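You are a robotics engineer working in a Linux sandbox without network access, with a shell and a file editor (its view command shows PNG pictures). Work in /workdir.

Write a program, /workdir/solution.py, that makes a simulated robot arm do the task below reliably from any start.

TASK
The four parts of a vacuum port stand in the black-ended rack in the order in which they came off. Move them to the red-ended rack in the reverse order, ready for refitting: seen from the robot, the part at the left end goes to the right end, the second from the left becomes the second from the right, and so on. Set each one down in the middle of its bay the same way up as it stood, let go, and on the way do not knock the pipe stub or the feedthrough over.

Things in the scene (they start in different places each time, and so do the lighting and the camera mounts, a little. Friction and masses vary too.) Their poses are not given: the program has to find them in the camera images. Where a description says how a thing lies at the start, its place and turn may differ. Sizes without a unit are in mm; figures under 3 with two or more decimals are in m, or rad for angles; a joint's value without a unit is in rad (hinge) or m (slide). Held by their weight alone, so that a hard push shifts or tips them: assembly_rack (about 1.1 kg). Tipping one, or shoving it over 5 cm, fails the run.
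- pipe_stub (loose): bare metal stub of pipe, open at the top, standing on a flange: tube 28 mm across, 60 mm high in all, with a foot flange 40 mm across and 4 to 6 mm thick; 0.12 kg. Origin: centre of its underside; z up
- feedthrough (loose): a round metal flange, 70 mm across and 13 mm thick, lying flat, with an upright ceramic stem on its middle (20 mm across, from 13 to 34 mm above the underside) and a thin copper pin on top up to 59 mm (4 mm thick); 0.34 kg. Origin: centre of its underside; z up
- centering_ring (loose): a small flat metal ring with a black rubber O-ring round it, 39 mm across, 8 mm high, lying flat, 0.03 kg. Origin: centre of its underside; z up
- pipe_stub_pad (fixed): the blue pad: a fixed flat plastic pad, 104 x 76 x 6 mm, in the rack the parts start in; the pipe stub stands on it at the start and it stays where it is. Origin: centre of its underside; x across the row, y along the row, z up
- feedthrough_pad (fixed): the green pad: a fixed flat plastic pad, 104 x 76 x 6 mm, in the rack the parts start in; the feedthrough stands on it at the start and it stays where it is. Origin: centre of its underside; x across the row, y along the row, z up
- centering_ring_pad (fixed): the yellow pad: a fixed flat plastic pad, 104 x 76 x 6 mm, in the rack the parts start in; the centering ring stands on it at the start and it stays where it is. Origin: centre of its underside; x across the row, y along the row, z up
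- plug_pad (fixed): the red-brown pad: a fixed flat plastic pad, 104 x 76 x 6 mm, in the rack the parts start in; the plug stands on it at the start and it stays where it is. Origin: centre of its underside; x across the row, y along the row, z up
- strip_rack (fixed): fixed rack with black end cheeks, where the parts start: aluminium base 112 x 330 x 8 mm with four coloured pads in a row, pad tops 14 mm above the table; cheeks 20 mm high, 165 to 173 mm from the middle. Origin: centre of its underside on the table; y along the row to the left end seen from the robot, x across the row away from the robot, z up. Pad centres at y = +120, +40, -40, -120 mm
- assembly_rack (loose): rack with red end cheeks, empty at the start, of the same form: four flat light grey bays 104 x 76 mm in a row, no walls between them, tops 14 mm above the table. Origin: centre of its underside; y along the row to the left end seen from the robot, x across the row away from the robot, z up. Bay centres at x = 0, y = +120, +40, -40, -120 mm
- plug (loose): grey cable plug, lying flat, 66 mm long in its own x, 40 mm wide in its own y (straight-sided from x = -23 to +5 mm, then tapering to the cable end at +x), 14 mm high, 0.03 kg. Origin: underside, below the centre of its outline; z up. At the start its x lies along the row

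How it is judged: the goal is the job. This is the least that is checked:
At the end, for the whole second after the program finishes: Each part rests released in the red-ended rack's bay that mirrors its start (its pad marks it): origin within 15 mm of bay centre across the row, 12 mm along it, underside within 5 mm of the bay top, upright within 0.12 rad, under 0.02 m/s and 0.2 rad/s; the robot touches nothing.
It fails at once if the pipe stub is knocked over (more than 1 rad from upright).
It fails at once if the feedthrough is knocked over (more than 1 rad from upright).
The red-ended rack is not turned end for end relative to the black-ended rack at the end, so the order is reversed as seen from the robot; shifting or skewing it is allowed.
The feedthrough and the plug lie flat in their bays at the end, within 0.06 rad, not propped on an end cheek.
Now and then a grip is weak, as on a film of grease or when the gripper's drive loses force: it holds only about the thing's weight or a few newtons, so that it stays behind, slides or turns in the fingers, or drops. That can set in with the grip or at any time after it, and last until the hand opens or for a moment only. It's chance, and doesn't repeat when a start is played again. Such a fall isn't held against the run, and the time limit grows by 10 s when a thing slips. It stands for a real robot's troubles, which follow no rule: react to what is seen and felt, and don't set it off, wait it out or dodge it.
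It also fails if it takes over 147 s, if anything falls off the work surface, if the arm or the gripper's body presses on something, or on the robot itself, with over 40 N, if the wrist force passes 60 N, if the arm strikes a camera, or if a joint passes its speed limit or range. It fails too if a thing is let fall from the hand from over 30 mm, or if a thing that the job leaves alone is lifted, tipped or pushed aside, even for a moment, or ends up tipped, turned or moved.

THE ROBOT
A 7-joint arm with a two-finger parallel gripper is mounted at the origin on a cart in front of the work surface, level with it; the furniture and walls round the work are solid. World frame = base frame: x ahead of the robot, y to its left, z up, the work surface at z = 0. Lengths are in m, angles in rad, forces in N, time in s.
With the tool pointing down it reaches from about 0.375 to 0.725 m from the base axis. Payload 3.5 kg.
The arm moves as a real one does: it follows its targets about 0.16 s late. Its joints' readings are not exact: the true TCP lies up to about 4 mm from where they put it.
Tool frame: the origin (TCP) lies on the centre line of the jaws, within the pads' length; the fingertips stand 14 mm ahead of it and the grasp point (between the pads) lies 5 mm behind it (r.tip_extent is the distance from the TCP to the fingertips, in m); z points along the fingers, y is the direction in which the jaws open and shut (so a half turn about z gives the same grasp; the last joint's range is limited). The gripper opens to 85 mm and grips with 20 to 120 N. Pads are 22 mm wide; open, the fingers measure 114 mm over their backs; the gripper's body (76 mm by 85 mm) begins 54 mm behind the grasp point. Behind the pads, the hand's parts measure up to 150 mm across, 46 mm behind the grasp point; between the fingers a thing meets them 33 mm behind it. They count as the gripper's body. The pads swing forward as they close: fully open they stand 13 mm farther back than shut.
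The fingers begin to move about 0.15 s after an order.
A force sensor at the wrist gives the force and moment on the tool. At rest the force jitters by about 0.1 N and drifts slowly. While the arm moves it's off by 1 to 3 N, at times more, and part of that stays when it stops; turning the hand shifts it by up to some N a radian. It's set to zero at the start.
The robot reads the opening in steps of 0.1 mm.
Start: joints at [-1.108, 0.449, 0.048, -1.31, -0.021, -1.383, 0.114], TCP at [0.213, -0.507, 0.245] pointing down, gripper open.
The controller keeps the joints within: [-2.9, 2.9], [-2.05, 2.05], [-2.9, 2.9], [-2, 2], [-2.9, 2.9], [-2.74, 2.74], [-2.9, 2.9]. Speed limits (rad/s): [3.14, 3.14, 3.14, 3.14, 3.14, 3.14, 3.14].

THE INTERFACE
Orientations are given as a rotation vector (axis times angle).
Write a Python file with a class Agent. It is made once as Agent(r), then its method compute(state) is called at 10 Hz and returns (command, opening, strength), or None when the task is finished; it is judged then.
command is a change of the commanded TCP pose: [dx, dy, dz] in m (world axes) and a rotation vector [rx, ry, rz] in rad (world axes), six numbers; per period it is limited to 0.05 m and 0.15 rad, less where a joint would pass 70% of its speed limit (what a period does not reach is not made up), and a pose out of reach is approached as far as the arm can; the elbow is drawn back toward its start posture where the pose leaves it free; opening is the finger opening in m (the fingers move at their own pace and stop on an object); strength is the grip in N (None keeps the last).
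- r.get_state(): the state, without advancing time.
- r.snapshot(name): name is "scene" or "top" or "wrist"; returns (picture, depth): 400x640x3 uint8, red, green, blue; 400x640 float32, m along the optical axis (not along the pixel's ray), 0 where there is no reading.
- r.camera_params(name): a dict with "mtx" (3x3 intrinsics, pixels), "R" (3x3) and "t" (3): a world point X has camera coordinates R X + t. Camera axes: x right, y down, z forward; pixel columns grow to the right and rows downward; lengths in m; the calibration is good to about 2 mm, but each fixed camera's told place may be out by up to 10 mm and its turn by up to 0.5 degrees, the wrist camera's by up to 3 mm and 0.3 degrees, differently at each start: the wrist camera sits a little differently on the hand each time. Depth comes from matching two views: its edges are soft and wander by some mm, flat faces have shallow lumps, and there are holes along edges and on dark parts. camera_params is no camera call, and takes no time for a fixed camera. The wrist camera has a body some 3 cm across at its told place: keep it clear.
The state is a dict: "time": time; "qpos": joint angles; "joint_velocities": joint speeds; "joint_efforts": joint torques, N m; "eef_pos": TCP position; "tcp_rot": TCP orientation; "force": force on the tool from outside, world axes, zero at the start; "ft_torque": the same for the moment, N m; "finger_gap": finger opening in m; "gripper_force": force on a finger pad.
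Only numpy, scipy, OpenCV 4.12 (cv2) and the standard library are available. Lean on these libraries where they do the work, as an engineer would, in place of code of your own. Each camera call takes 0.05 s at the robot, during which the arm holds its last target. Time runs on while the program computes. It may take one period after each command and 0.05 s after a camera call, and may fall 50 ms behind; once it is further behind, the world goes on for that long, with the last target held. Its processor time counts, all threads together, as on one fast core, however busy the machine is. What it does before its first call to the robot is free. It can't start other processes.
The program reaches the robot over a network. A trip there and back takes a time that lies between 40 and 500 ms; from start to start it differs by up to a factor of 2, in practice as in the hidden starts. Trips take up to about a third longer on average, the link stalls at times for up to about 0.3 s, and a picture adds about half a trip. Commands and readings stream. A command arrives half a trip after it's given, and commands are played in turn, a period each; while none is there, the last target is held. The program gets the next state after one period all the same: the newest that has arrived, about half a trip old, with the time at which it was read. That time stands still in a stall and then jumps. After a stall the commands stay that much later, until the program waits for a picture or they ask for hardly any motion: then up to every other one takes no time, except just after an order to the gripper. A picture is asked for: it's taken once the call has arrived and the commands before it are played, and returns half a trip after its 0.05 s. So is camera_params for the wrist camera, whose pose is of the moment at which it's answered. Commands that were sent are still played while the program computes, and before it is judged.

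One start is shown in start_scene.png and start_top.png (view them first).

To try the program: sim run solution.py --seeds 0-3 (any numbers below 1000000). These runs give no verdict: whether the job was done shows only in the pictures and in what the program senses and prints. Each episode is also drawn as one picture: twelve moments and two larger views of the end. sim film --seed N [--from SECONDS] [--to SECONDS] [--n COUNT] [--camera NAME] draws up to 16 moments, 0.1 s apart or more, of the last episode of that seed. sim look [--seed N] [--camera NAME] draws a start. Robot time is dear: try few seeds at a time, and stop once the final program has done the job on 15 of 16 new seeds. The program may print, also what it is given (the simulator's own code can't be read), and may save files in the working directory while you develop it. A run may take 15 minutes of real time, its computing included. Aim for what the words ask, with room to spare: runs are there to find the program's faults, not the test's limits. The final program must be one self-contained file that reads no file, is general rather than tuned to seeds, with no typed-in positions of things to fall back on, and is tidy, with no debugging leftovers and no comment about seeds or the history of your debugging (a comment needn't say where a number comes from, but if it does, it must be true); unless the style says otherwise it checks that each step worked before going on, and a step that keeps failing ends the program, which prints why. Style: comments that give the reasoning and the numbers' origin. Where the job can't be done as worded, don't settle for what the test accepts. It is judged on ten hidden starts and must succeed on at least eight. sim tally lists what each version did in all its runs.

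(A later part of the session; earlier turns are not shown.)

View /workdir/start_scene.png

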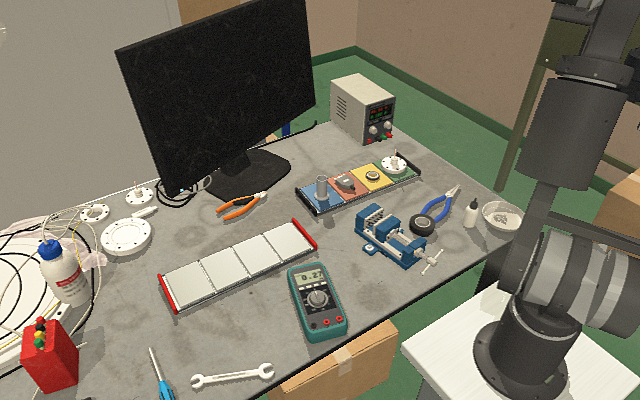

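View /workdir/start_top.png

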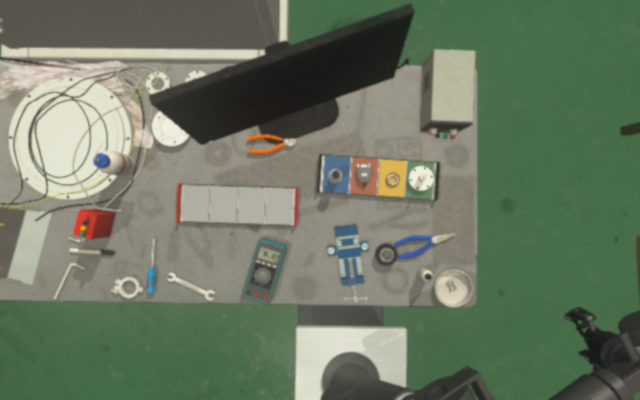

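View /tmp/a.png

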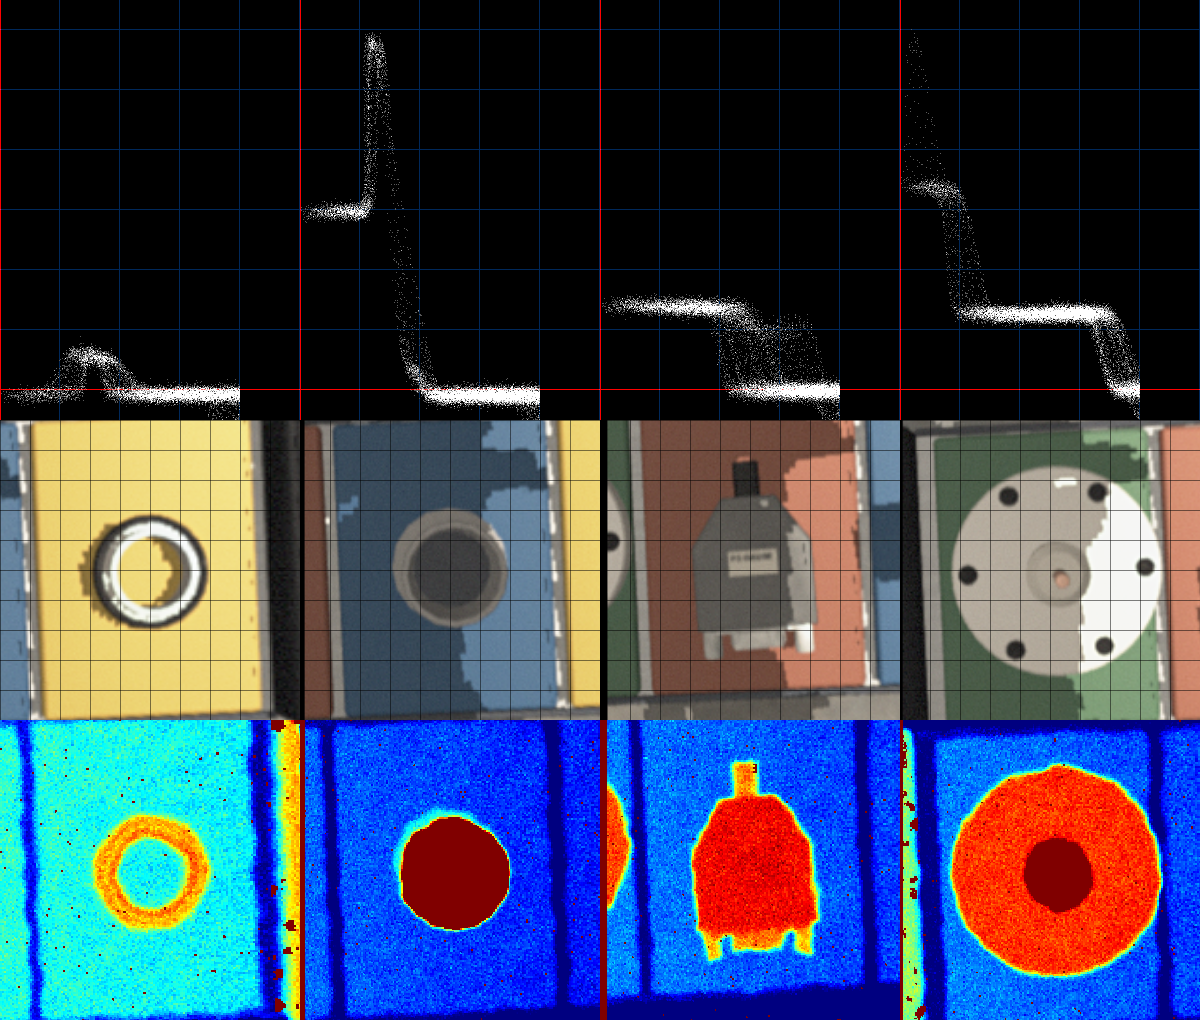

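```bash
cd /workdir; cat > solution.py <<'E'
"""Move the four parts of a vacuum port to the red-ended rack, in reverse order.

The top camera finds the two racks and, from the pads' colours, the order of the
parts. Everything finer comes from the wrist camera's depth, to which models of
the racks and parts are fitted. Each part is looked at, gripped, seen in the hand,
carried, set down by touch and looked at again; whatever goes wrong leads back to
looking for the part. Parts travel low and round the other parts, so that one that
slips has only a short fall onto a clear, flat surface.

Units are m, rad, N and s. Heights are counted from the table as the wrist camera
sees it; Agent.table_z turns them into the arm's readings. Each step of the job is
a generator that yields one command a period.
"""
from dataclasses import dataclass
from functools import cached_property
from itertools import product
from typing import Callable, NamedTuple

import cv2
import numpy as np
from scipy import ndimage, sparse
from scipy.optimize import least_squares, linear_sum_assignment
from scipy.spatial.transform import Rotation

PERIOD = 0.1
UP = np.array([0.0, 0.0, 1.0])

# The racks, from the task's description.
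BAY_Y = (0.12, 0.04, -0.04, -0.12)
BAY_TOP = 0.014
RACK_HALF = np.array([0.056, 0.173])
CHEEK_FROM, CHEEK_TOP = 0.165, 0.020

# The hand, from the task's description: how far ahead of the TCP the shut
# fingertips stand, and half the width of a pad.
TIP = 0.014
PAD_HALF = 0.011
GRIP = 40.0         # twelve times the weight of the heaviest part
# The last joint stands at about (bearing of the TCP) - yaw + 0.1, and the bench
# needs bearings up to 0.8, so these yaws keep it inside its 2.9 rad. They also
# span less than a half turn, so the short way between two of them is in range.
YAW_RANGE = (-1.85, 1.28)

HOVER = 0.115       # TCP height: the tips pass 27 mm above a stub in its bay
SURVEY = 0.23       # TCP height from which a rack and 80 mm round it are in view
CARRY = 0.033       # height of a carried part's underside, 19 mm above the bays
FREE_SPEED, CARRY_SPEED, NEAR_SPEED = 0.35, 0.12, 0.07
# Pressing on a rack was measured at 6 N/mm. At this speed a second's delay on
# the link costs 24 N, well under the 60 N allowed at the wrist.
TOUCH_SPEED = 0.004
TOUCH_FORCE = 2.5   # slow moves disturb the force reading by under 1 N
BUMP_FORCE = 12.0   # fast moves disturb it by 3 N or so

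CENTRED = 0.006     # half the 12 mm that the job allows along the row
FLAT = 0.06         # the tightest tilt that the job allows
ATTEMPTS = 5

# The height map covers the bench as far as the arm reaches.
CELL = 0.004
MAP_ORIGIN = np.array([0.32, -0.50])
MAP_SHAPE = (125, 300)


class Retry(Exception):
    """A step went wrong in a way that a fresh look and a new grip may mend."""


class Failure(Exception):
    """The job cannot go on."""


# ---------------------------------------------------------------- geometry

class Pose(NamedTuple):
    pos: np.ndarray
    rot: Rotation

    def apply(self, points):
        return self.rot.apply(points) + self.pos

    def local(self, points):
        return self.rot.apply(points - self.pos, inverse=True)

    def then(self, other):
        """The pose that `other` has when it is given in this frame."""
        return Pose(self.apply(other.pos), self.rot * other.rot)

    def inverse(self):
        return Pose(self.local(np.zeros(3)), self.rot.inv())

    def at_height(self, z):
        return Pose(np.append(self.pos[:2], z), self.rot)

    @property
    def yaw(self):
        x_axis = self.rot.apply([1.0, 0.0, 0.0])
        return np.arctan2(x_axis[1], x_axis[0])

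    @property
    def lean(self):
        """The shortest turn that takes the vertical to this frame's z axis."""
        return Rotation.align_vectors([self.rot.apply(UP)], [UP])[0]

    @property
    def tilt(self):
        return self.lean.magnitude()


def turned(yaw):
    return Rotation.from_euler("z", yaw)


def pointing_down(yaw, pitch=0.0):
    """Hand with its camera side towards `yaw`; `pitch` leans it away from there."""
    return Rotation.from_euler("xyz", [np.pi, -pitch, yaw])


def outside(*excesses):
    """Signed distance from a convex solid, given those from each of its faces."""
    excess = np.array(excesses)
    return np.linalg.norm(np.maximum(excess, 0), axis=0) + np.minimum(excess.max(0), 0)


def revolved(*sections):
    """Signed distance from rings (inner radius, outer radius, bottom, top), in mm."""
    def distance(points):
        r, z = 1000 * np.hypot(points[:, 0], points[:, 1]), 1000 * points[:, 2]
        return np.min([outside(np.maximum(r - r1, (r0 or -r1) - r), np.maximum(z - z1, z0 - z))
                       for r0, r1, z0, z1 in sections], axis=0) / 1000
    return distance


def plug_distance(points):
    """Signed distance from the plug. The taper (to 20 mm wide at x = 22), the
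    connector and the cable end were measured in wrist camera pictures."""
    x, y, z = 1000 * points[:, 0], 1000 * abs(points[:, 1]), abs(1000 * points[:, 2] - 7)
    side = np.maximum(y - 20, 0.507 * (x - 5) + 0.862 * (y - 20))
    shell = outside(np.maximum(x - 22, -23 - x), side, z - 7)
    connector = outside(abs(x + 26) - 6, y - 18, z - 4)
    cable = outside(abs(x - 26) - 7, y - 4, z - 4)
    return np.min([shell, connector, cable], axis=0) / 1000


@dataclass(frozen=True)
class Part:
    name: str
    pad_hue: tuple          # OpenCV hue range of its pad
    pad_saturation: int     # the least saturation of its pad
    distance: Callable      # signed distance from its surface, in its own frame
    width: float            # between the pads
    tips_at: tuple          # where the fingertips go, in its own frame
    pitch: float = 0.0      # of the hand, about the line on which the jaws shut
    is_round: bool = True

    @property
    def opening(self):
        """8 mm a side covers the errors of sight and keeps the hand narrow."""
        return self.width + 0.016

    @cached_property
    def solid(self):
        """Points that fill the part, 2 mm apart."""
        grid = np.mgrid[-36:37:2, -36:37:2, 0:61:2].reshape(3, -1).T / 1000
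        return grid[self.distance(grid) < 0.0005]


# Sizes are the task's; the bores and the floor inside the stub were measured in
# wrist camera pictures. Pad colours are the ranges seen under varied lighting,
# widened. No grip is deeper than the 19 mm of CARRY, so a part that slides leaves
# the pads before it lands, and is not dragged over by them.
RING = Part("centering ring", (17, 37), 80, revolved((12.5, 19, 0, 7.5)), 0.039, (0, 0, 0.0012))
# Held by the stem: round the flange, the pin would meet the palm.
FEEDTHROUGH = Part("feedthrough", (38, 85), 30,
                   revolved((0, 35, 0, 13), (0, 10, 0, 34), (0, 2, 0, 59)), 0.020, (0, 0, 0.019))
STUB = Part("pipe stub", (92, 118), 45,
            revolved((0, 20, 0, 5), (0, 14, 0, 30), (12, 14, 0, 60)), 0.028, (0, 0, 0.045))
# Held at the middle of its straight sides. When it lies across the row, that turns
# the camera towards the tall things behind the racks; the pitch draws it 38 mm back.
PLUG = Part("plug", (2, 16), 75, plug_distance, 0.040, (-0.009, 0, 0.005), 0.25, False)
# The ring goes first because the hand feels for its pad, which serves all later
# grips. The plug goes last because it is the one that needs room along the row.
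PARTS = (RING, FEEDTHROUGH, STUB, PLUG)


def tip_ahead(gap):
    """Fingertips ahead of the TCP: their arc takes them 13 mm back at 85 mm."""
    return TIP - 0.013 * (gap / 0.085) ** 2.75


def hand_blocks(gap):
    """Corners of boxes that enclose the hand, in the tool frame. Fingers and body
    are from the task's sizes, the linkage and the camera's place were measured."""
    tip = tip_ahead(gap)
    boxes = [((-PAD_HALF, PAD_HALF), gap / 2 + 0.0145, tip - 0.045, tip),
             ((-0.020, 0.020), gap / 2 + 0.035, tip - 0.075, tip - 0.042),
             ((-0.038, 0.038), 0.043, -0.200, -0.059),
             ((-0.020, 0.020), gap / 4 + 0.056, -0.100, -0.062),
             ((0.000, 0.102), 0.036, -0.150, -0.110)]
    return [np.array(list(product(xs, (-y, y), (z0, z1)))) for xs, y, z0, z1 in boxes]


# ---------------------------------------------------------------- height maps

def to_cells(points):
    return np.rint((points[..., :2] - MAP_ORIGIN) / CELL).astype(int)


def on_map(points):
    cells = to_cells(points)
    return np.all((cells >= 0) & (cells < MAP_SHAPE), axis=-1)


def height_map(points):
    """The highest point in each cell, -inf where there is none."""
    points = points[on_map(points)]
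    heights = np.full(MAP_SHAPE, -np.inf, np.float32)
    np.maximum.at(heights, tuple(to_cells(points).T), points[:, 2].astype(np.float32))
    return heights


def with_rack(heights, rack):
    """The map with an empty rack drawn over whatever was seen there."""
    centres = np.indices(MAP_SHAPE).reshape(2, -1).T * CELL + MAP_ORIGIN
    x, y, _ = abs(rack.local(np.pad(centres, ((0, 0), (0, 1))))).T
    inside = (x < RACK_HALF[0]) & (y < RACK_HALF[1])
    drawn = np.where(inside, np.where(y > CHEEK_FROM, CHEEK_TOP, BAY_TOP), heights.ravel())
    return drawn.reshape(MAP_SHAPE).astype(np.float32)


def footprint(points, margin):
    """Mask of the cells within `margin` of the points' outline, centred on (0, 0)."""
    half = int((abs(points[:, :2]).max() + margin) / CELL) + 2
    hull = cv2.convexHull((points[:, :2] / CELL + half).astype(np.float32))
    # Drawn at 1 mm, so that the margin is not rounded to whole cells.
    fine = np.ones((8 * half + 1,) * 2, np.uint8)
    cv2.fillConvexPoly(fine, np.rint(4 * hull[..., ::-1]).astype(np.int32), 0)
    distance = cv2.distanceTransform(fine, cv2.DIST_L2, 5)[::4, ::4]
    return (distance <= margin / CELL * 4).astype(np.uint8)


def lowest_clear(heights, blocks, margin):
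    """For each cell, the lowest height of an origin there that keeps the blocks
    (points about that origin, world axes) above all within `margin` of them."""
    return np.max([cv2.dilate(heights, footprint(block, margin)) - block[:, 2].min()
                   for block in blocks], axis=0)


def hand_fits(heights, hand, gap, margin):
    blocks = [hand.rot.apply(block) for block in hand_blocks(gap)]
    needed = lowest_clear(heights, blocks, margin)[tuple(to_cells(hand.pos))]
    # The ring's grip is 1 mm above a surface, which the map's noise overtops by 3.
    return needed < hand.pos[2] + 0.003


def cheapest_path(cost, start, goal):
    """Cells from start to goal, through a map of the cost of each metre."""
    index = np.arange(cost.size).reshape(cost.shape)
    pairs = [(index[1:], index[:-1], 1), (index[:, 1:], index[:, :-1], 1),
             (index[1:, 1:], index[:-1, :-1], 2 ** 0.5), (index[1:, :-1], index[:-1, 1:], 2 ** 0.5)]
    a, b, length = (np.concatenate([np.broadcast_to(p[k], p[0].shape).ravel() for p in pairs])
                    for k in range(3))
    graph = sparse.csr_matrix((length * (cost.flat[a] + cost.flat[b]), (a, b)), (cost.size,) * 2)
    _, previous = sparse.csgraph.dijkstra(graph, directed=False, indices=index[tuple(goal)],
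                                          return_predecessors=True)
    path = [index[tuple(start)]]
    while previous[path[-1]] >= 0:
        path.append(previous[path[-1]])
    return np.transpose(np.unravel_index(path, cost.shape))


def carry_route(heights, part, in_hand, start, goal):
    """TCP points from above `start` to above `goal` that keep a fall short."""
    rots = (start.rot, Rotation.concatenate([start.rot, goal.rot]).mean(), goal.rot)
    load = in_hand.apply(part.solid)
    loads = np.vstack([rot.apply(load) for rot in rots])
    blocks = [np.vstack([rot.apply(block) for rot in rots]) for block in hand_blocks(part.width)]
    below_tcp = -loads[:, 2].min()

    def needed(margin):
        """TCP heights that pass 8 mm above everything."""
        return np.maximum(lowest_clear(heights, blocks + [loads], margin) + 0.008, CARRY + below_tcp)

    # The route is chosen with a wider margin than it is flown with, which leaves
    # room to round its corners. Rising 10 mm counts as three times the way.
    cost = 1 + (needed(0.011) - CARRY - below_tcp) / 0.005
    # A part dropped across an edge may tip, so edges count four times the way.
    under = footprint(loads, 0.0)
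    cost += 3 * np.minimum((cv2.dilate(heights, under) - cv2.erode(heights, under)) / BAY_TOP, 1)
    # The arm's wrist, from 0.25 m up, is some 0.1 m in radius: shun what is that tall.
    cost += 50 * (ndimage.distance_transform_edt(heights < 0.25) * CELL < 0.12)

    xy = cheapest_path(cost, to_cells(start.pos), to_cells(goal.pos)) * CELL + MAP_ORIGIN
    xy = ndimage.gaussian_filter1d(xy, 2.5, axis=0, mode="nearest")
    xy = np.vstack([start.pos[:2], xy[2:-2], goal.pos[:2]])
    z = needed(0.006)[tuple(to_cells(xy).T)]
    # Rise before an obstacle and sink after it, on a slope of 1 in 1.
    z = ndimage.grey_dilation(z, structure=-CELL * abs(np.arange(-25, 26)), mode="nearest")
    return np.column_stack([xy, z])


# ---------------------------------------------------------------- vision

def camera_points(depth, mtx):
    v, u = np.indices(depth.shape)
    return np.dstack([(u - mtx[0, 2]) / mtx[0, 0] * depth, (v - mtx[1, 2]) / mtx[1, 1] * depth, depth])


def table_plane(points, z):
    """(a, b, c) of the table's z = ax + by + c, from points within 8 mm of `z`."""
    points = points[::7]
    design = np.column_stack([points[:, :2], np.ones(len(points))])
    plane = np.array([0.0, 0.0, z])
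    for band in (0.008, 0.004, 0.002, 0.002):
        near = abs(points[:, 2] - design @ plane) < band
        if near.sum() < 200:
            raise Failure("the table is not in the picture")
        plane = np.linalg.lstsq(design[near], points[near, 2], rcond=None)[0]
    return plane


def levelled(points, plane):
    return points - np.outer(points[:, :2] @ plane[:2] + plane[2], UP)


def find_racks(picture, depth, camera):
    """Rough poses of the black-ended and the red-ended rack in the top camera's
    picture, and the parts in the order in which they stand, left to right."""
    centre = np.append(MAP_ORIGIN + np.array(MAP_SHAPE) * CELL / 2, BAY_TOP)
    grid = (np.indices(MAP_SHAPE).reshape(2, -1).T - np.array(MAP_SHAPE) / 2) * CELL
    hsv = cv2.cvtColor(picture, cv2.COLOR_RGB2HSV)
    sources, targets = [], []
    # The rows run across the robot's view; yaws up to 0.5 rad either way are tried.
    for yaw in np.linspace(-0.5, 0.5, 21):
        world = Pose(centre, turned(yaw)).apply(np.pad(grid, ((0, 0), (0, 1)))).reshape(*MAP_SHAPE, 3)
        seen = (world @ camera["R"].T + camera["t"]) @ camera["mtx"].T
        pixels = (seen[..., :2] / seen[..., 2:]).astype(np.float32)
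        hue, saturation, _ = cv2.split(cv2.remap(hsv, pixels, None, cv2.INTER_NEAREST))
        # Depth rules out the green floor and tall, coloured things.
        low = abs(cv2.remap(depth, pixels, None, cv2.INTER_NEAREST) - seen[..., 2]) < 0.06

        def share(mask, across, along, y):
            """How much of a box at `y` along the row the mask fills."""
            box = (round(along / CELL) | 1, round(across / CELL) | 1)
            return np.roll(cv2.blur((mask & low).astype(np.float32), box), -round(y / CELL), axis=1)

        colours = [(hue >= p.pad_hue[0]) & (hue <= p.pad_hue[1]) & (saturation > p.pad_saturation)
                   for p in PARTS]
        pads = np.array([[share(colour, 0.100, 0.076, y) for colour in colours] for y in BAY_Y])
        # Every bay must show a colour, and every colour must show in a bay.
        score = (pads.max(0) + pads.max(1)).mean(0) / 2
        i, j = np.unravel_index(score.argmax(), MAP_SHAPE)
        sources.append((score[i, j], Pose(world[i, j] * [1, 1, 0], turned(yaw)), pads[..., i, j]))

        red = ((hue < 7) | (hue > 168)) & (saturation > 90)
        score = np.minimum(share(red, 0.108, 0.012, 0.169), share(red, 0.108, 0.012, -0.169))
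        i, j = np.unravel_index(score.argmax(), MAP_SHAPE)
        targets.append((score[i, j], Pose(world[i, j] * [1, 1, 0], turned(yaw))))

    _, source, pads = max(sources, key=lambda found: found[0])
    redness, target = max(targets, key=lambda found: found[0])
    bays, order = linear_sum_assignment(pads, maximize=True)
    # The feedthrough leaves half of its pad in sight; a cheek fills two thirds of its box.
    if pads[bays, order].min() < 0.15 or redness < 0.25:
        raise Failure("the top camera does not show both racks and all four pads")
    return source, target, [PARTS[k] for k in order]


def fit_rack(points, guess):
    """Fit the rack's outline to the points half way up its 8 mm base."""
    points = points[abs(points[:, 2] - 0.005) < 0.002]
    points = points[np.all(abs(guess.local(points)[:, :2]) < RACK_HALF + 0.03, axis=1)]

    def pose(p):
        return Pose(np.array([p[0], p[1], 0.0]), turned(p[2]))

    def residual(p):
        return outside(*(abs(pose(p).local(points)[:, :2]) - RACK_HALF).T)

    p = [*guess.pos[:2], guess.yaw]
    for scale in (0.01, 0.002):
        p = least_squares(residual, p, loss="cauchy", f_scale=scale, x_scale=[1, 1, 8]).x
    # Each of the four sides has to be there.
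    edge = pose(p).local(points)[abs(residual(p)) < 0.003, :2]
    if min(np.sum(sign * edge > RACK_HALF - 0.003, axis=0).min() for sign in (1, -1)) < 15:
        raise Failure("the wrist camera does not show a rack where the top camera did")
    return pose(p)


def fit_part(part, points, start):
    """Fit all six degrees of freedom; gives the cost, the pose and the share of
    the points that lie on the model."""
    def pose(p):
        return Pose(start.pos + p[:3], Rotation.from_rotvec(p[3:]) * start.rot)

    def residual(p):
        # The small last terms hold still what the shape leaves free.
        return np.append(part.distance(pose(p).local(points)), 0.002 * p[3:])

    fit = least_squares(residual, np.zeros(6), loss="cauchy", f_scale=0.0015,
                        x_scale=[1, 1, 1, 40, 40, 40], ftol=1e-4, gtol=None, max_nfev=30)
    return fit.cost, pose(fit.x), np.mean(abs(fit.fun) < 0.0025)


def resting_starts(part, points):
    """Poses from which to fit a part that lies, somehow, under these points."""
    if part.is_round:
        rots = [Rotation.identity()]
    else:
        axis = np.linalg.eigh(np.cov(points[:, :2].T))[1][:, 1]
        rots = [turned(np.arctan2(axis[1], axis[0]) + half) for half in (0, np.pi)]
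    if part is STUB and np.percentile(points[:, 2], 98) < BAY_TOP + 0.045:
        rots += [turned(yaw) * Rotation.from_euler("y", 1.68) for yaw in np.arange(6) * np.pi / 3]
    for rot in rots:
        model = Pose(np.array([*MAP_ORIGIN + 0.1, 0]), rot)
        tops = height_map(model.apply(part.solid))
        cells = np.argwhere(np.isfinite(tops))
        middle = np.append(cells.mean(0) * CELL + MAP_ORIGIN, np.median(tops[tuple(cells.T)]))
        seen = height_map(points)
        cells = np.argwhere(np.isfinite(seen))
        shift = np.append(cells.mean(0) * CELL + MAP_ORIGIN, np.median(seen[tuple(cells.T)])) - middle
        yield Pose(model.pos + shift, rot)


def find_part(part, points, known, guess, radius, held=False):
    """The pose of the part among the points that stand above the `known` heights
    within `radius` of the guess, or None. A held part is fitted from the guess."""
    points = points[on_map(points) & (np.linalg.norm(points[:, :2] - guess.pos[:2], axis=1) < radius)]
    # Depth edges wander by some mm, so what is known is widened by a cell.
    known = ndimage.maximum_filter(known, 3)
    points = points[points[:, 2] > known[tuple(to_cells(points).T)] + 0.003]
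    cells = tuple(to_cells(points).T)
    counts = np.zeros(MAP_SHAPE)
    np.add.at(counts, cells, 1)
    labels, _ = ndimage.label(counts >= 3, np.ones((3, 3)))
    # The smallest part, the ring, covers 40 cells; the fingers may hide half of it.
    big = np.flatnonzero(np.bincount(labels.ravel())[1:] >= 15) + 1
    clusters = [points[labels[cells] == label] for label in big]
    clusters.sort(key=lambda cluster: np.linalg.norm(cluster[:, :2].mean(0) - guess.pos[:2]))
    for cluster in clusters[:4]:
        sample = cluster[::len(cluster) // 500 + 1]
        starts = [guess] if held else resting_starts(part, cluster)
        _, pose, share = min((fit_part(part, sample, start) for start in starts), key=lambda fit: fit[0])
        if share > 0.6:
            return pose
    return None


def at_rest(pose):
    """The pose, laid exactly on the table or on a rack if it is flat on one."""
    for level in (0.0, BAY_TOP):
        if pose.tilt < FLAT and abs(pose.pos[2] - level) < 0.003:
            return Pose(np.append(pose.pos[:2], level), turned(pose.yaw))
    return pose


# ---------------------------------------------------------------- the robot

class Agent:
    def __init__(self, r):
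        self.r = r
        self.state = None
        self.command = None         # the commanded TCP pose, in the arm's readings
        self.opening = 0.055
        self.mount = None           # the wrist camera's pose in the tool frame
        self.mtx = None
        self.table_seen = 0.0       # the table's height in the last wrist picture
        self.height_error = None    # felt less seen height of a surface
        self.ground = None          # height map of all but the parts
        self.source = self.target = None
        self.bay_y = {}             # where along the red-ended rack each part belongs
        self.poses = {}             # where each part was last seen
        self.plug_yaw = 0.0         # the plug's turn in its rack, which is kept
        self.job = self.run()

    def compute(self, state):
        self.state = state
        try:
            return next(self.job), self.opening, GRIP
        except StopIteration:
            print(f"done at {state['time']:.1f} s")
        except (Failure, Retry) as reason:
            print(f"stopped at {state['time']:.1f} s: {reason}")
        return None

    # ------------------------------------------------------------ motion

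    @property
    def table_z(self):
        return self.table_seen + (self.height_error or 0.0)

    @property
    def reading(self):
        return Pose(np.array(self.state["eef_pos"]), Rotation.from_rotvec(self.state["tcp_rot"]))

    @property
    def hand(self):
        """The commanded pose, its height counted from the table."""
        return Pose(self.command.pos - self.table_z * UP, self.command.rot)

    def pause(self, periods):
        for _ in range(periods):
            yield np.zeros(6)

    def wait_for(self, condition, seconds):
        for _ in range(round(seconds / PERIOD)):
            if condition():
                return True
            yield np.zeros(6)
        return False

    def follow(self, points, rot, speed, ramp=0.4, stop=lambda: False):
        """Run along the points while turning to `rot`, reaching `speed` in `ramp`
        seconds. Gives False if `stop` ended it; a bump backs the hand off."""
        points = np.vstack([self.command.pos, points + self.table_z * UP])
        way = np.append(0, np.cumsum(np.linalg.norm(np.diff(points, axis=0), axis=1)))
        first, force = self.command.rot, np.array(self.state["force"])
        turn = (rot * first.inv()).as_rotvec()
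        # 1.1 rad/s stays under the 0.15 rad a period that the controller takes.
        periods = int(max(way[-1] / speed, np.linalg.norm(turn) / 1.1) / PERIOD) + 1
        steps = np.convolve(np.ones(periods), np.ones(min(periods, round(ramp / PERIOD))))
        for done in np.cumsum(steps) / steps.sum():
            if np.linalg.norm(self.state["force"] - force) > BUMP_FORCE:
                yield from self.back_off()
                raise Retry("the hand bumped into something")
            if stop():
                return False
            pos = np.array([np.interp(done * way[-1], way, axis) for axis in points.T])
            yield self.order(Pose(pos, Rotation.from_rotvec(done * turn) * first))
        return True

    def order(self, pose):
        change = np.append(pose.pos - self.command.pos, (pose.rot * self.command.rot.inv()).as_rotvec())
        self.command = pose
        return change

    def back_off(self):
        """Take the target back to where the hand was stopped."""
        for pos in np.linspace(self.command.pos, self.reading.pos, 4)[1:]:
            yield self.order(Pose(pos, self.command.rot))
        yield from self.pause(8)

    def move(self, pose, speed, **options):
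        return (yield from self.follow(pose.pos[None], pose.rot, speed, **options))

    def arrive(self):
        """Wait until the readings, which come late, show the hand at its target."""
        def there():
            return np.linalg.norm(self.reading.pos - self.command.pos) < 0.0015
        if not (yield from self.wait_for(there, 2.5)):
            yield from self.back_off()
            raise Retry("the hand did not reach its target")
        yield from self.pause(1)

    def rise(self):
        if self.hand.pos[2] < HOVER - 0.005:
            yield from self.move(self.hand.at_height(HOVER), 0.15, ramp=0.3)

    def travel(self, pose):
        """Take the empty hand to a pose at or above HOVER."""
        yield from self.rise()
        yield from self.move(pose, FREE_SPEED)

    def feel_down(self, z):
        """Sink slowly, to height `z` at most; stop where something is touched."""
        force = self.state["force"][2]

        def touched():
            return self.state["force"][2] - force > TOUCH_FORCE
        yield from self.move(self.hand.at_height(z), TOUCH_SPEED, ramp=PERIOD, stop=touched)
        yield from self.wait_for(lambda: touched() or self.reading.pos[2] < self.command.pos[2] + 0.0005, 1.5)
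        if not touched():
            return False
        yield self.order(self.command.at_height(self.reading.pos[2]))
        return True

    def open_hand(self, gap):
        self.opening = gap
        if not (yield from self.wait_for(lambda: self.state["finger_gap"] > gap - 0.001, 3.0)):
            raise Failure("the hand does not open")

    # ------------------------------------------------------------ looking

    def tool_points(self):
        """Take a wrist picture of the hand at rest; its points in the tool frame."""
        yield from self.pause(3)    # the arm is 0.16 s behind its target
        _, depth = self.r.snapshot("wrist")
        self.state = self.r.get_state()
        points = self.mount.apply(camera_points(depth, self.mtx).reshape(-1, 3))
        return points.reshape(*depth.shape, 3), depth > 0

    def look(self):
        """The points that the wrist camera sees, less those of the hand."""
        points, valid = yield from self.tool_points()
        x, y, z = np.moveaxis(points, 2, 0)
        gap = self.state["finger_gap"]
        # All behind the fingertips is hand, but for the space between the pads.
        hand = valid & (z < tip_ahead(gap) + 0.001) & (abs(x) < 0.04) & (abs(y) < 0.085)
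        hand &= (abs(y) > gap / 2 - 0.001) | (z < -0.036)
        # Soft depth edges trail a few pixels beyond it.
        valid &= cv2.dilate(hand.astype(np.uint8), np.ones((9, 9))) == 0
        points = self.reading.apply(points[valid])
        plane = table_plane(points, self.table_seen)
        self.table_seen = plane @ np.append(self.reading.pos[:2], 1)
        return levelled(points, plane)

    def calibrate(self):
        """Read the wrist camera's mount, and take out its error along the line on
        which the jaws shut: the pads' faces lie evenly about the TCP."""
        yield from self.pause(2)
        camera = self.r.camera_params("wrist")
        self.state = self.r.get_state()
        self.mtx = camera["mtx"]
        in_world = Pose(camera["t"], Rotation.from_matrix(camera["R"])).inverse()
        self.mount = self.reading.inverse().then(in_world)
        points, valid = yield from self.tool_points()
        x, y, z = points[valid].T
        half = self.state["finger_gap"] / 2
        faces = [y[(abs(x) < 0.005) & (abs(z + 0.010) < 0.010) & (abs(y - side) < 0.006)] for side in (half, -half)]
        if min(map(len, faces)) < 20:
            raise Failure("the wrist camera does not show the pads")
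        error = (np.median(faces[0]) + np.median(faces[1])) / 2
        self.mount = Pose(self.mount.pos - [0, error, 0], self.mount.rot)

    def over_rack(self, rack):
        """The pose that has the camera above the rack's middle, the row across its picture."""
        return Pose(rack.apply([-0.064, 0, SURVEY]), pointing_down(rack.yaw, 0.15))

    def heights(self, without):
        """Height map of everything but one part."""
        others = [height_map(pose.apply(part.solid)) for part, pose in self.poses.items() if part is not without]
        return np.max([self.ground] + others, axis=0)

    def survey(self):
        """Find the racks, the parts and the heights of the things round them."""
        picture, depth = self.r.snapshot("top")
        camera = self.r.camera_params("top")
        source, target, row = find_racks(picture, depth, camera)
        overhead = (camera_points(depth, camera["mtx"])[depth > 0] - camera["t"]) @ camera["R"]
        overhead = overhead[on_map(overhead)]
        low = overhead[abs(overhead[:, 2]) < 0.03, 2]
        overhead = levelled(overhead, table_plane(overhead, np.median(low)))

        self.state = self.r.get_state()
        self.command = self.reading
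        yield from self.travel(self.over_rack(target))
        # The first reading was taken with the arm sagging 2 mm below its target.
        yield from self.pause(4)
        yield from self.calibrate()
        self.command = self.reading
        target_view = yield from self.look()
        self.target = fit_rack(target_view, target)
        yield from self.travel(self.over_rack(source))
        source_view = yield from self.look()
        self.source = fit_rack(source_view, source)

        # The top camera, put right by the racks, gives the tall things and fills the gaps.
        overhead += (self.source.pos - source.pos + self.target.pos - target.pos) / 2
        coarse = ndimage.grey_closing(np.maximum(height_map(overhead), 0), 3)
        fine = height_map(np.vstack([target_view, source_view]))
        heights = np.where(np.isfinite(fine) & (coarse < 0.1), fine, coarse)
        self.bare = ndimage.median_filter(heights, 3)
        self.ground = with_rack(with_rack(self.bare, self.source), self.target)

        for part, y in zip(row, BAY_Y):
            self.bay_y[part] = -y
            pad = Pose(self.source.apply([0, y, BAY_TOP]), self.source.rot)
            pose = find_part(part, source_view, self.ground, pad, 0.045)
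            if pose is None:
                raise Failure(f"the {part.name} is not on its pad")
            self.poses[part] = at_rest(pose)
        self.plug_yaw = self.poses[PLUG].yaw - self.source.yaw
        print("left to right:", ", ".join(part.name for part in row))

    def spot(self, part, points, radius):
        pose = find_part(part, points, self.heights(part), self.poses[part], radius)
        if pose is not None:
            self.poses[part] = at_rest(pose)
        return pose is not None

    def search(self, part):
        """Find a part that was lost, from above the place where it went."""
        x, y, _ = self.poses[part].pos
        for offset in (0.0, 0.15, -0.15):
            yield from self.travel(self.over_rack(Pose(np.array([x, y + offset, 0]), self.target.rot)))
            if self.spot(part, (yield from self.look()), 0.4):
                return
        raise Failure(f"the {part.name} is nowhere to be seen")

    def see_in_hand(self, part, in_hand):
        """The held part's pose in the tool frame, measured anew."""
        points = yield from self.look()
        # Heights as the camera sees them, so that its error drops out.
        hand = Pose(self.reading.pos - self.table_seen * UP, self.reading.rot)
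        pose = find_part(part, points, self.heights(part), hand.then(in_hand), 0.05, held=True)
        if pose is None or not self.holding(part):
            raise Retry("it is not in the hand")
        return hand.inverse().then(pose)

    # ------------------------------------------------------------ handling

    def bay(self, part):
        return Pose(self.target.apply([0, self.bay_y[part], BAY_TOP]), turned(self.target.yaw + self.plug_yaw))

    def misplacement(self, part):
        """Distance from the middle of its bay, infinite unless it is flat on the rack."""
        pose = self.poses[part]
        if pose.tilt > FLAT or abs(pose.pos[2] - BAY_TOP) > 0.003:
            return np.inf
        return np.linalg.norm((pose.pos - self.bay(part).pos)[:2])

    def first_clear(self, part, hands, gap):
        """Of hand poses in order of liking, the first with the widest clearance."""
        hands = [hand for hand in hands if YAW_RANGE[0] < hand.yaw < YAW_RANGE[1] and on_map(hand.pos)]
        heights = self.heights(part)
        for margin, hand in product((0.008, 0.003, 0.0), hands):
            if hand_fits(heights, hand, gap, margin):
                return hand
        raise Failure(f"there is no room for the hand round the {part.name}")

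    def round_yaws(self, rack):
        """Hand yaws for a round part; best is with the jaws shutting across the row."""
        return rack.yaw - np.pi / 2 + np.array([0, 0.3, -0.3, 0.6, 0.9, 1.2, 1.6, 2.0, 2.4, 2.8])

    def grasp_pose(self, part):
        pose = self.poses[part]
        if pose.tilt > 0.8:
            raise Failure(f"the {part.name} has fallen over")
        if part.is_round:
            rots = [pose.lean * pointing_down(yaw) for yaw in self.round_yaws(self.source)]
        else:
            rots = [pose.rot * pointing_down(yaw, part.pitch) for yaw in (0, np.pi)]
        tips = pose.apply(part.tips_at)
        hands = [Pose(tips - rot.apply(tip_ahead(part.width) * UP), rot) for rot in rots]
        return self.first_clear(part, hands, part.opening)

    def release_pose(self, part, in_hand):
        """The hand's pose that stands the part, as it is held, in its bay."""
        held = self.hand.then(in_hand)
        # A small tilt is the fit's noise, not worth following.
        level = self.hand.rot if held.tilt < FLAT else held.lean.inv() * self.hand.rot
        if part.is_round:
            turns = self.round_yaws(self.target) - self.hand.yaw
        else:
            turns = self.bay(part).yaw - held.yaw + np.array([0, np.pi, np.pi / 2, -np.pi / 2])
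        rots = [turned(turn) * level for turn in turns]
        hands = [Pose(self.bay(part).pos - rot.apply(in_hand.pos), rot) for rot in rots]
        return self.first_clear(part, hands, part.width + 0.006)

    def holding(self, part):
        return abs(self.state["finger_gap"] - part.width) < 0.004 and self.state["gripper_force"] > GRIP / 4

    def feel_pad(self, grasp, part):
        """Touch the ring's pad with the open fingers: the camera's height on the hand
        may be 3 mm out, too much for a part 8 mm high."""
        contact = self.poses[part].pos[2] + tip_ahead(part.opening)
        yield from self.move(grasp.at_height(contact + 0.005), NEAR_SPEED)
        yield from self.arrive()
        if not (yield from self.feel_down(contact - 0.005)):
            raise Retry("the fingers did not find the pad")
        self.height_error = self.hand.pos[2] - contact

    def pick(self, part):
        """Grip the part and lift it; gives its pose in the tool frame."""
        self.opening = part.opening
        yield from self.travel(self.grasp_pose(part).at_height(HOVER))
        if not self.spot(part, (yield from self.look()), 0.06):
            raise Retry("it is not where it was")
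        grasp = self.grasp_pose(part)
        yield from self.move(grasp.at_height(HOVER - 0.005), 0.15, ramp=0.2)
        if self.height_error is None:
            yield from self.feel_pad(grasp, part)
            yield from self.move(grasp, 0.02, ramp=PERIOD)
        else:
            yield from self.move(grasp, NEAR_SPEED)
        yield from self.arrive()

        self.opening = 0.0
        if not (yield from self.wait_for(lambda: self.holding(part), 2.0)):
            raise Retry("the fingers did not grip it")
        yield from self.pause(2)    # for the force to build up

        # The jaws have centred the part between them.
        in_hand = grasp.inverse().then(self.poses[part])
        lift = max(CARRY - self.poses[part].pos[2], CARRY - BAY_TOP)
        yield from self.move(grasp.at_height(grasp.pos[2] + lift), 0.05, ramp=0.3)
        seen = yield from self.see_in_hand(part, in_hand)
        # Sight and touch differ by the camera's error in height.
        expected = self.hand.then(in_hand).pos[2] + self.height_error
        if abs(self.hand.then(seen).pos[2] + 2 * self.height_error - expected) > 0.004 or self.hand.then(seen).tilt > self.poses[part].tilt + 0.15:
            yield from self.move(grasp.at_height(grasp.pos[2] + max(0, expected - self.hand.then(seen).pos[2])), 0.02)
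            raise Retry("it slid in the fingers")
        return seen

    def carry(self, part, in_hand):
        goal = self.release_pose(part, in_hand)
        route = carry_route(self.heights(part), part, in_hand, self.hand, goal)

        def lost():
            # Keeps the place at which to look for the part, should it be gone.
            here = Pose(self.reading.pos - self.table_z * UP, self.reading.rot)
            self.poses[part] = here.then(in_hand)
            return not self.holding(part)
        if not (yield from self.follow(route, goal.rot, CARRY_SPEED, ramp=0.6, stop=lost)):
            raise Retry("it slipped on the way")
        self.poses[part] = self.bay(part)

    def set_down(self, part, in_hand):
        in_hand = yield from self.see_in_hand(part, in_hand)
        release = self.release_pose(part, in_hand)
        z = release.pos[2] - self.height_error
        yield from self.move(release.at_height(max(self.hand.pos[2], z + 0.003)), 0.03, ramp=PERIOD)
        yield from self.move(release.at_height(z + 0.003), 0.03, ramp=0.2)
        yield from self.arrive()
        yield from self.feel_down(z - 0.002)
        # Neighbours may be close, so the jaws part by only 3 mm a side.
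        yield from self.open_hand(part.width + 0.006)
        yield from self.move(self.hand.at_height(self.hand.pos[2] + 0.02), NEAR_SPEED, ramp=0.2)
        self.opening = part.width + 0.006
        yield from self.rise()
        self.opening = 0.07     # out of the camera's way
        yield from self.pause(2)
        if not self.spot(part, (yield from self.look()), 0.06):
            raise Retry("it is not in its bay")

    def transfer(self, part):
        for _ in range(ATTEMPTS):
            try:
                in_hand = yield from self.pick(part)
                yield from self.carry(part, in_hand)
                yield from self.set_down(part, in_hand)
            except Retry as reason:
                print(f"{self.state['time']:.1f} s, {part.name}: {reason}")
                yield from self.open_hand(part.opening)
                yield from self.search(part)
            if self.misplacement(part) < CENTRED:
                print(f"{self.state['time']:.1f} s, {part.name}: in its bay, "
                      f"{1000 * self.misplacement(part):.1f} mm from the middle")
                return
        raise Failure(f"the {part.name} is not in its bay after {ATTEMPTS} attempts")

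    def inspect(self):
        """Measure the red-ended rack and its parts anew; gives those out of place."""
        yield from self.travel(self.over_rack(self.target))
        points = yield from self.look()
        self.target = fit_rack(points, self.target)
        self.ground = with_rack(self.ground, self.target)
        for part in PARTS:
            if not self.spot(part, points, 0.05):
                yield from self.search(part)
        print("mm from the middles of the bays:",
              ", ".join(f"{part.name} {1000 * self.misplacement(part):.1f}" for part in PARTS))
        return [part for part in PARTS if self.misplacement(part) > CENTRED + 0.002]

    def run(self):
        yield from self.survey()
        waiting = PARTS
        for _ in range(3):
            for part in waiting:
                yield from self.transfer(part)
            waiting = yield from self.inspect()
            if not waiting:
                return
        raise Failure("parts keep being found out of place")
E
cat > off.py <<'E'
import pickle,glob,time,numpy as np
import solution as S
from solution import *
np.set_printoptions(precision=4,suppress=True)
for f in sorted(glob.glob('data/p1*')):
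    D,L=pickle.load(open(f,'rb'))
    t=time.process_time();src,tgt,row=find_racks(*D['top']);print(time.process_time()-t,src.pos,src.yaw,tgt.pos,tgt.yaw,[p.name for p in row])
    def pts(n):
        im,dep,c=D[n][:3];P=(camera_points(dep,c['mtx'])[dep>0]-c['t'])@c['R'];P=P[P[:,2]<.08];return levelled(P,table_plane(P,0))
    t=time.process_time();src=fit_rack(pts('src'),src);tgt=fit_rack(pts('dst'),tgt);print(time.process_time()-t,src.pos,src.yaw,tgt.pos,tgt.yaw)
    g=with_rack(np.zeros(MAP_SHAPE,'f4'),src)
    for part,y in zip(row,BAY_Y):
        for n in ('src','part0','part1','part2','part3'):
            P=pts(n);t=time.process_time();p=find_part(part,P,g,Pose(src.apply([0,y,.014]),src.rot),.045)
            if p: print(part.name,n,(src.local(p.pos)-[0,y,0])*1000,'tilt %.3f yaw %.3f t %.3f'%(p.tilt,p.yaw-src.yaw,time.process_time()-t), D[n][3]['eef_pos'][1].round(2)-p.pos[1].round(2))
E
OMP_NUM_THREADS=1 python3 off.py
```

```text
0.386367522 [0.5366 0.2682 0.    ] -0.09999999999999996 [ 0.6026 -0.1565  0.    ] -0.09999999999999996 ['centering ring', 'pipe stub', 'plug', 'feedthrough']
0.23563184799999992 [0.5281 0.2609 0.    ] -0.11592779987509857 [ 0.6032 -0.1655  0.    ] -0.12592719045008133
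centering ring src [ 1.5064  7.1543 12.9242] tilt 0.011 yaw 0.116 t 0.050 -0.12
centering ring part0 [ 4.5733  9.4816 12.9884] tilt 0.021 yaw 0.116 t 0.056 -0.08000000000000002
centering ring part2 [ 4.4594  8.3758 12.8478] tilt 0.006 yaw 0.116 t 0.047 0.0
centering ring part3 [-21.9948   1.4445  20.4549] tilt 0.131 yaw 0.117 t 0.058 -0.15
pipe stub src [-0.4395  9.7287 14.7292] tilt 0.019 yaw 0.116 t 0.081 -0.03999999999999998
pipe stub part0 [ 2.4248 11.0976 17.6657] tilt 0.006 yaw 0.116 t 0.104 0.0
pipe stub part1 [22.9854 -3.936  49.0715] tilt 2.449 yaw -1.107 t 0.496 -0.13999999999999999
pipe stub part2 [ 3.1115 10.0971 14.6788] tilt 0.019 yaw 0.116 t 0.045 0.08000000000000002
pipe stub part3 [ 2.0924 11.4674 18.9172] tilt 0.007 yaw 0.116 t 0.065 -0.07999999999999999
plug src [ 4.1579  6.0713 14.1179] tilt 0.003 yaw 3.144 t 0.061 0.04000000000000001
plug part0 [ 7.5342  9.0581 14.1049] tilt 0.009 yaw 3.181 t 0.101 0.07999999999999999
plug part1 [ 7.5513  9.5548 13.9627] tilt 0.011 yaw 3.162 t 0.107 -0.08000000000000002
plug part3 [ 7.2411  9.5793 13.9655] tilt 0.005 yaw 3.176 t 0.072 0.0
feedthrough src [-3.4069  9.172  13.6519] tilt 0.005 yaw 0.116 t 0.057 0.12000000000000002
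feedthrough part0 [ 5.9456 54.5177 14.2175] tilt 0.062 yaw 0.116 t 0.072 0.10999999999999999
feedthrough part1 [-0.6589 12.8346 13.7875] tilt 0.003 yaw 0.116 t 0.047 0.0
feedthrough part3 [-1.0582 12.2879 13.7262] tilt 0.003 yaw 0.116 t 0.054 0.08000000000000002
0.2861320369999998 [ 0.582  -0.1531  0.    ] 0.15 [0.5532 0.3652 0.    ] -0.04999999999999998 ['feedthrough', 'pipe stub', 'plug', 'centering ring']
0.2235715599999999 [ 0.5874 -0.1536  0.    ] 0.14325193150115784 [0.5583 0.3689 0.    ] -0.018118785249387887
feedthrough src [ -0.2186 -10.3095  13.7747] tilt 0.006 yaw -0.143 t 0.069 -0.09999999999999999
feedthrough part0 [  4.7029 -11.1878  13.7285] tilt 0.003 yaw -0.143 t 0.068 -0.06
feedthrough part1 [  4.3761 -11.5813  13.6501] tilt 0.004 yaw -0.143 t 0.072 0.020000000000000004
feedthrough part3 [  3.7347 -12.1015  13.736 ] tilt 0.005 yaw -0.143 t 0.077 -0.14
pipe stub src [ 0.1847 -9.638  14.6023] tilt 0.004 yaw -0.143 t 0.065 -0.03
pipe stub part0 [ 4.7011 -9.9031 14.3088] tilt 0.022 yaw -0.143 t 0.141 0.009999999999999995
pipe stub part1 [  4.8848 -11.5109  14.5232] tilt 0.010 yaw -0.143 t 0.072 0.09
pipe stub part2 [  9.8966 -21.4971 -12.0737] tilt 0.271 yaw -0.126 t 0.559 -0.14
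pipe stub part3 [  3.9626 -10.9626  18.7281] tilt 0.005 yaw -0.143 t 0.083 -0.07
plug src [  0.3998 -11.617   13.9426] tilt 0.015 yaw -3.029 t 0.173 0.05000000000000002
plug part0 [  4.0026 -12.6821  14.0036] tilt 0.004 yaw -3.040 t 0.139 0.09999999999999999
plug part2 [  3.5379 -12.5304  13.9061] tilt 0.011 yaw -3.041 t 0.161 -0.060000000000000026
plug part3 [  3.7519 -12.6094  13.8906] tilt 0.013 yaw -3.037 t 0.158 0.01999999999999999
centering ring src [ 1.4384 -5.0493 12.8379] tilt 0.019 yaw -0.143 t 0.060 0.13000000000000003
centering ring part2 [ 4.8167 -6.0069 12.835 ] tilt 0.008 yaw -0.143 t 0.052 0.010000000000000009
centering ring part3 [ 5.3651 -6.172  12.8371] tilt 0.003 yaw -0.143 t 0.069 0.09000000000000002
```

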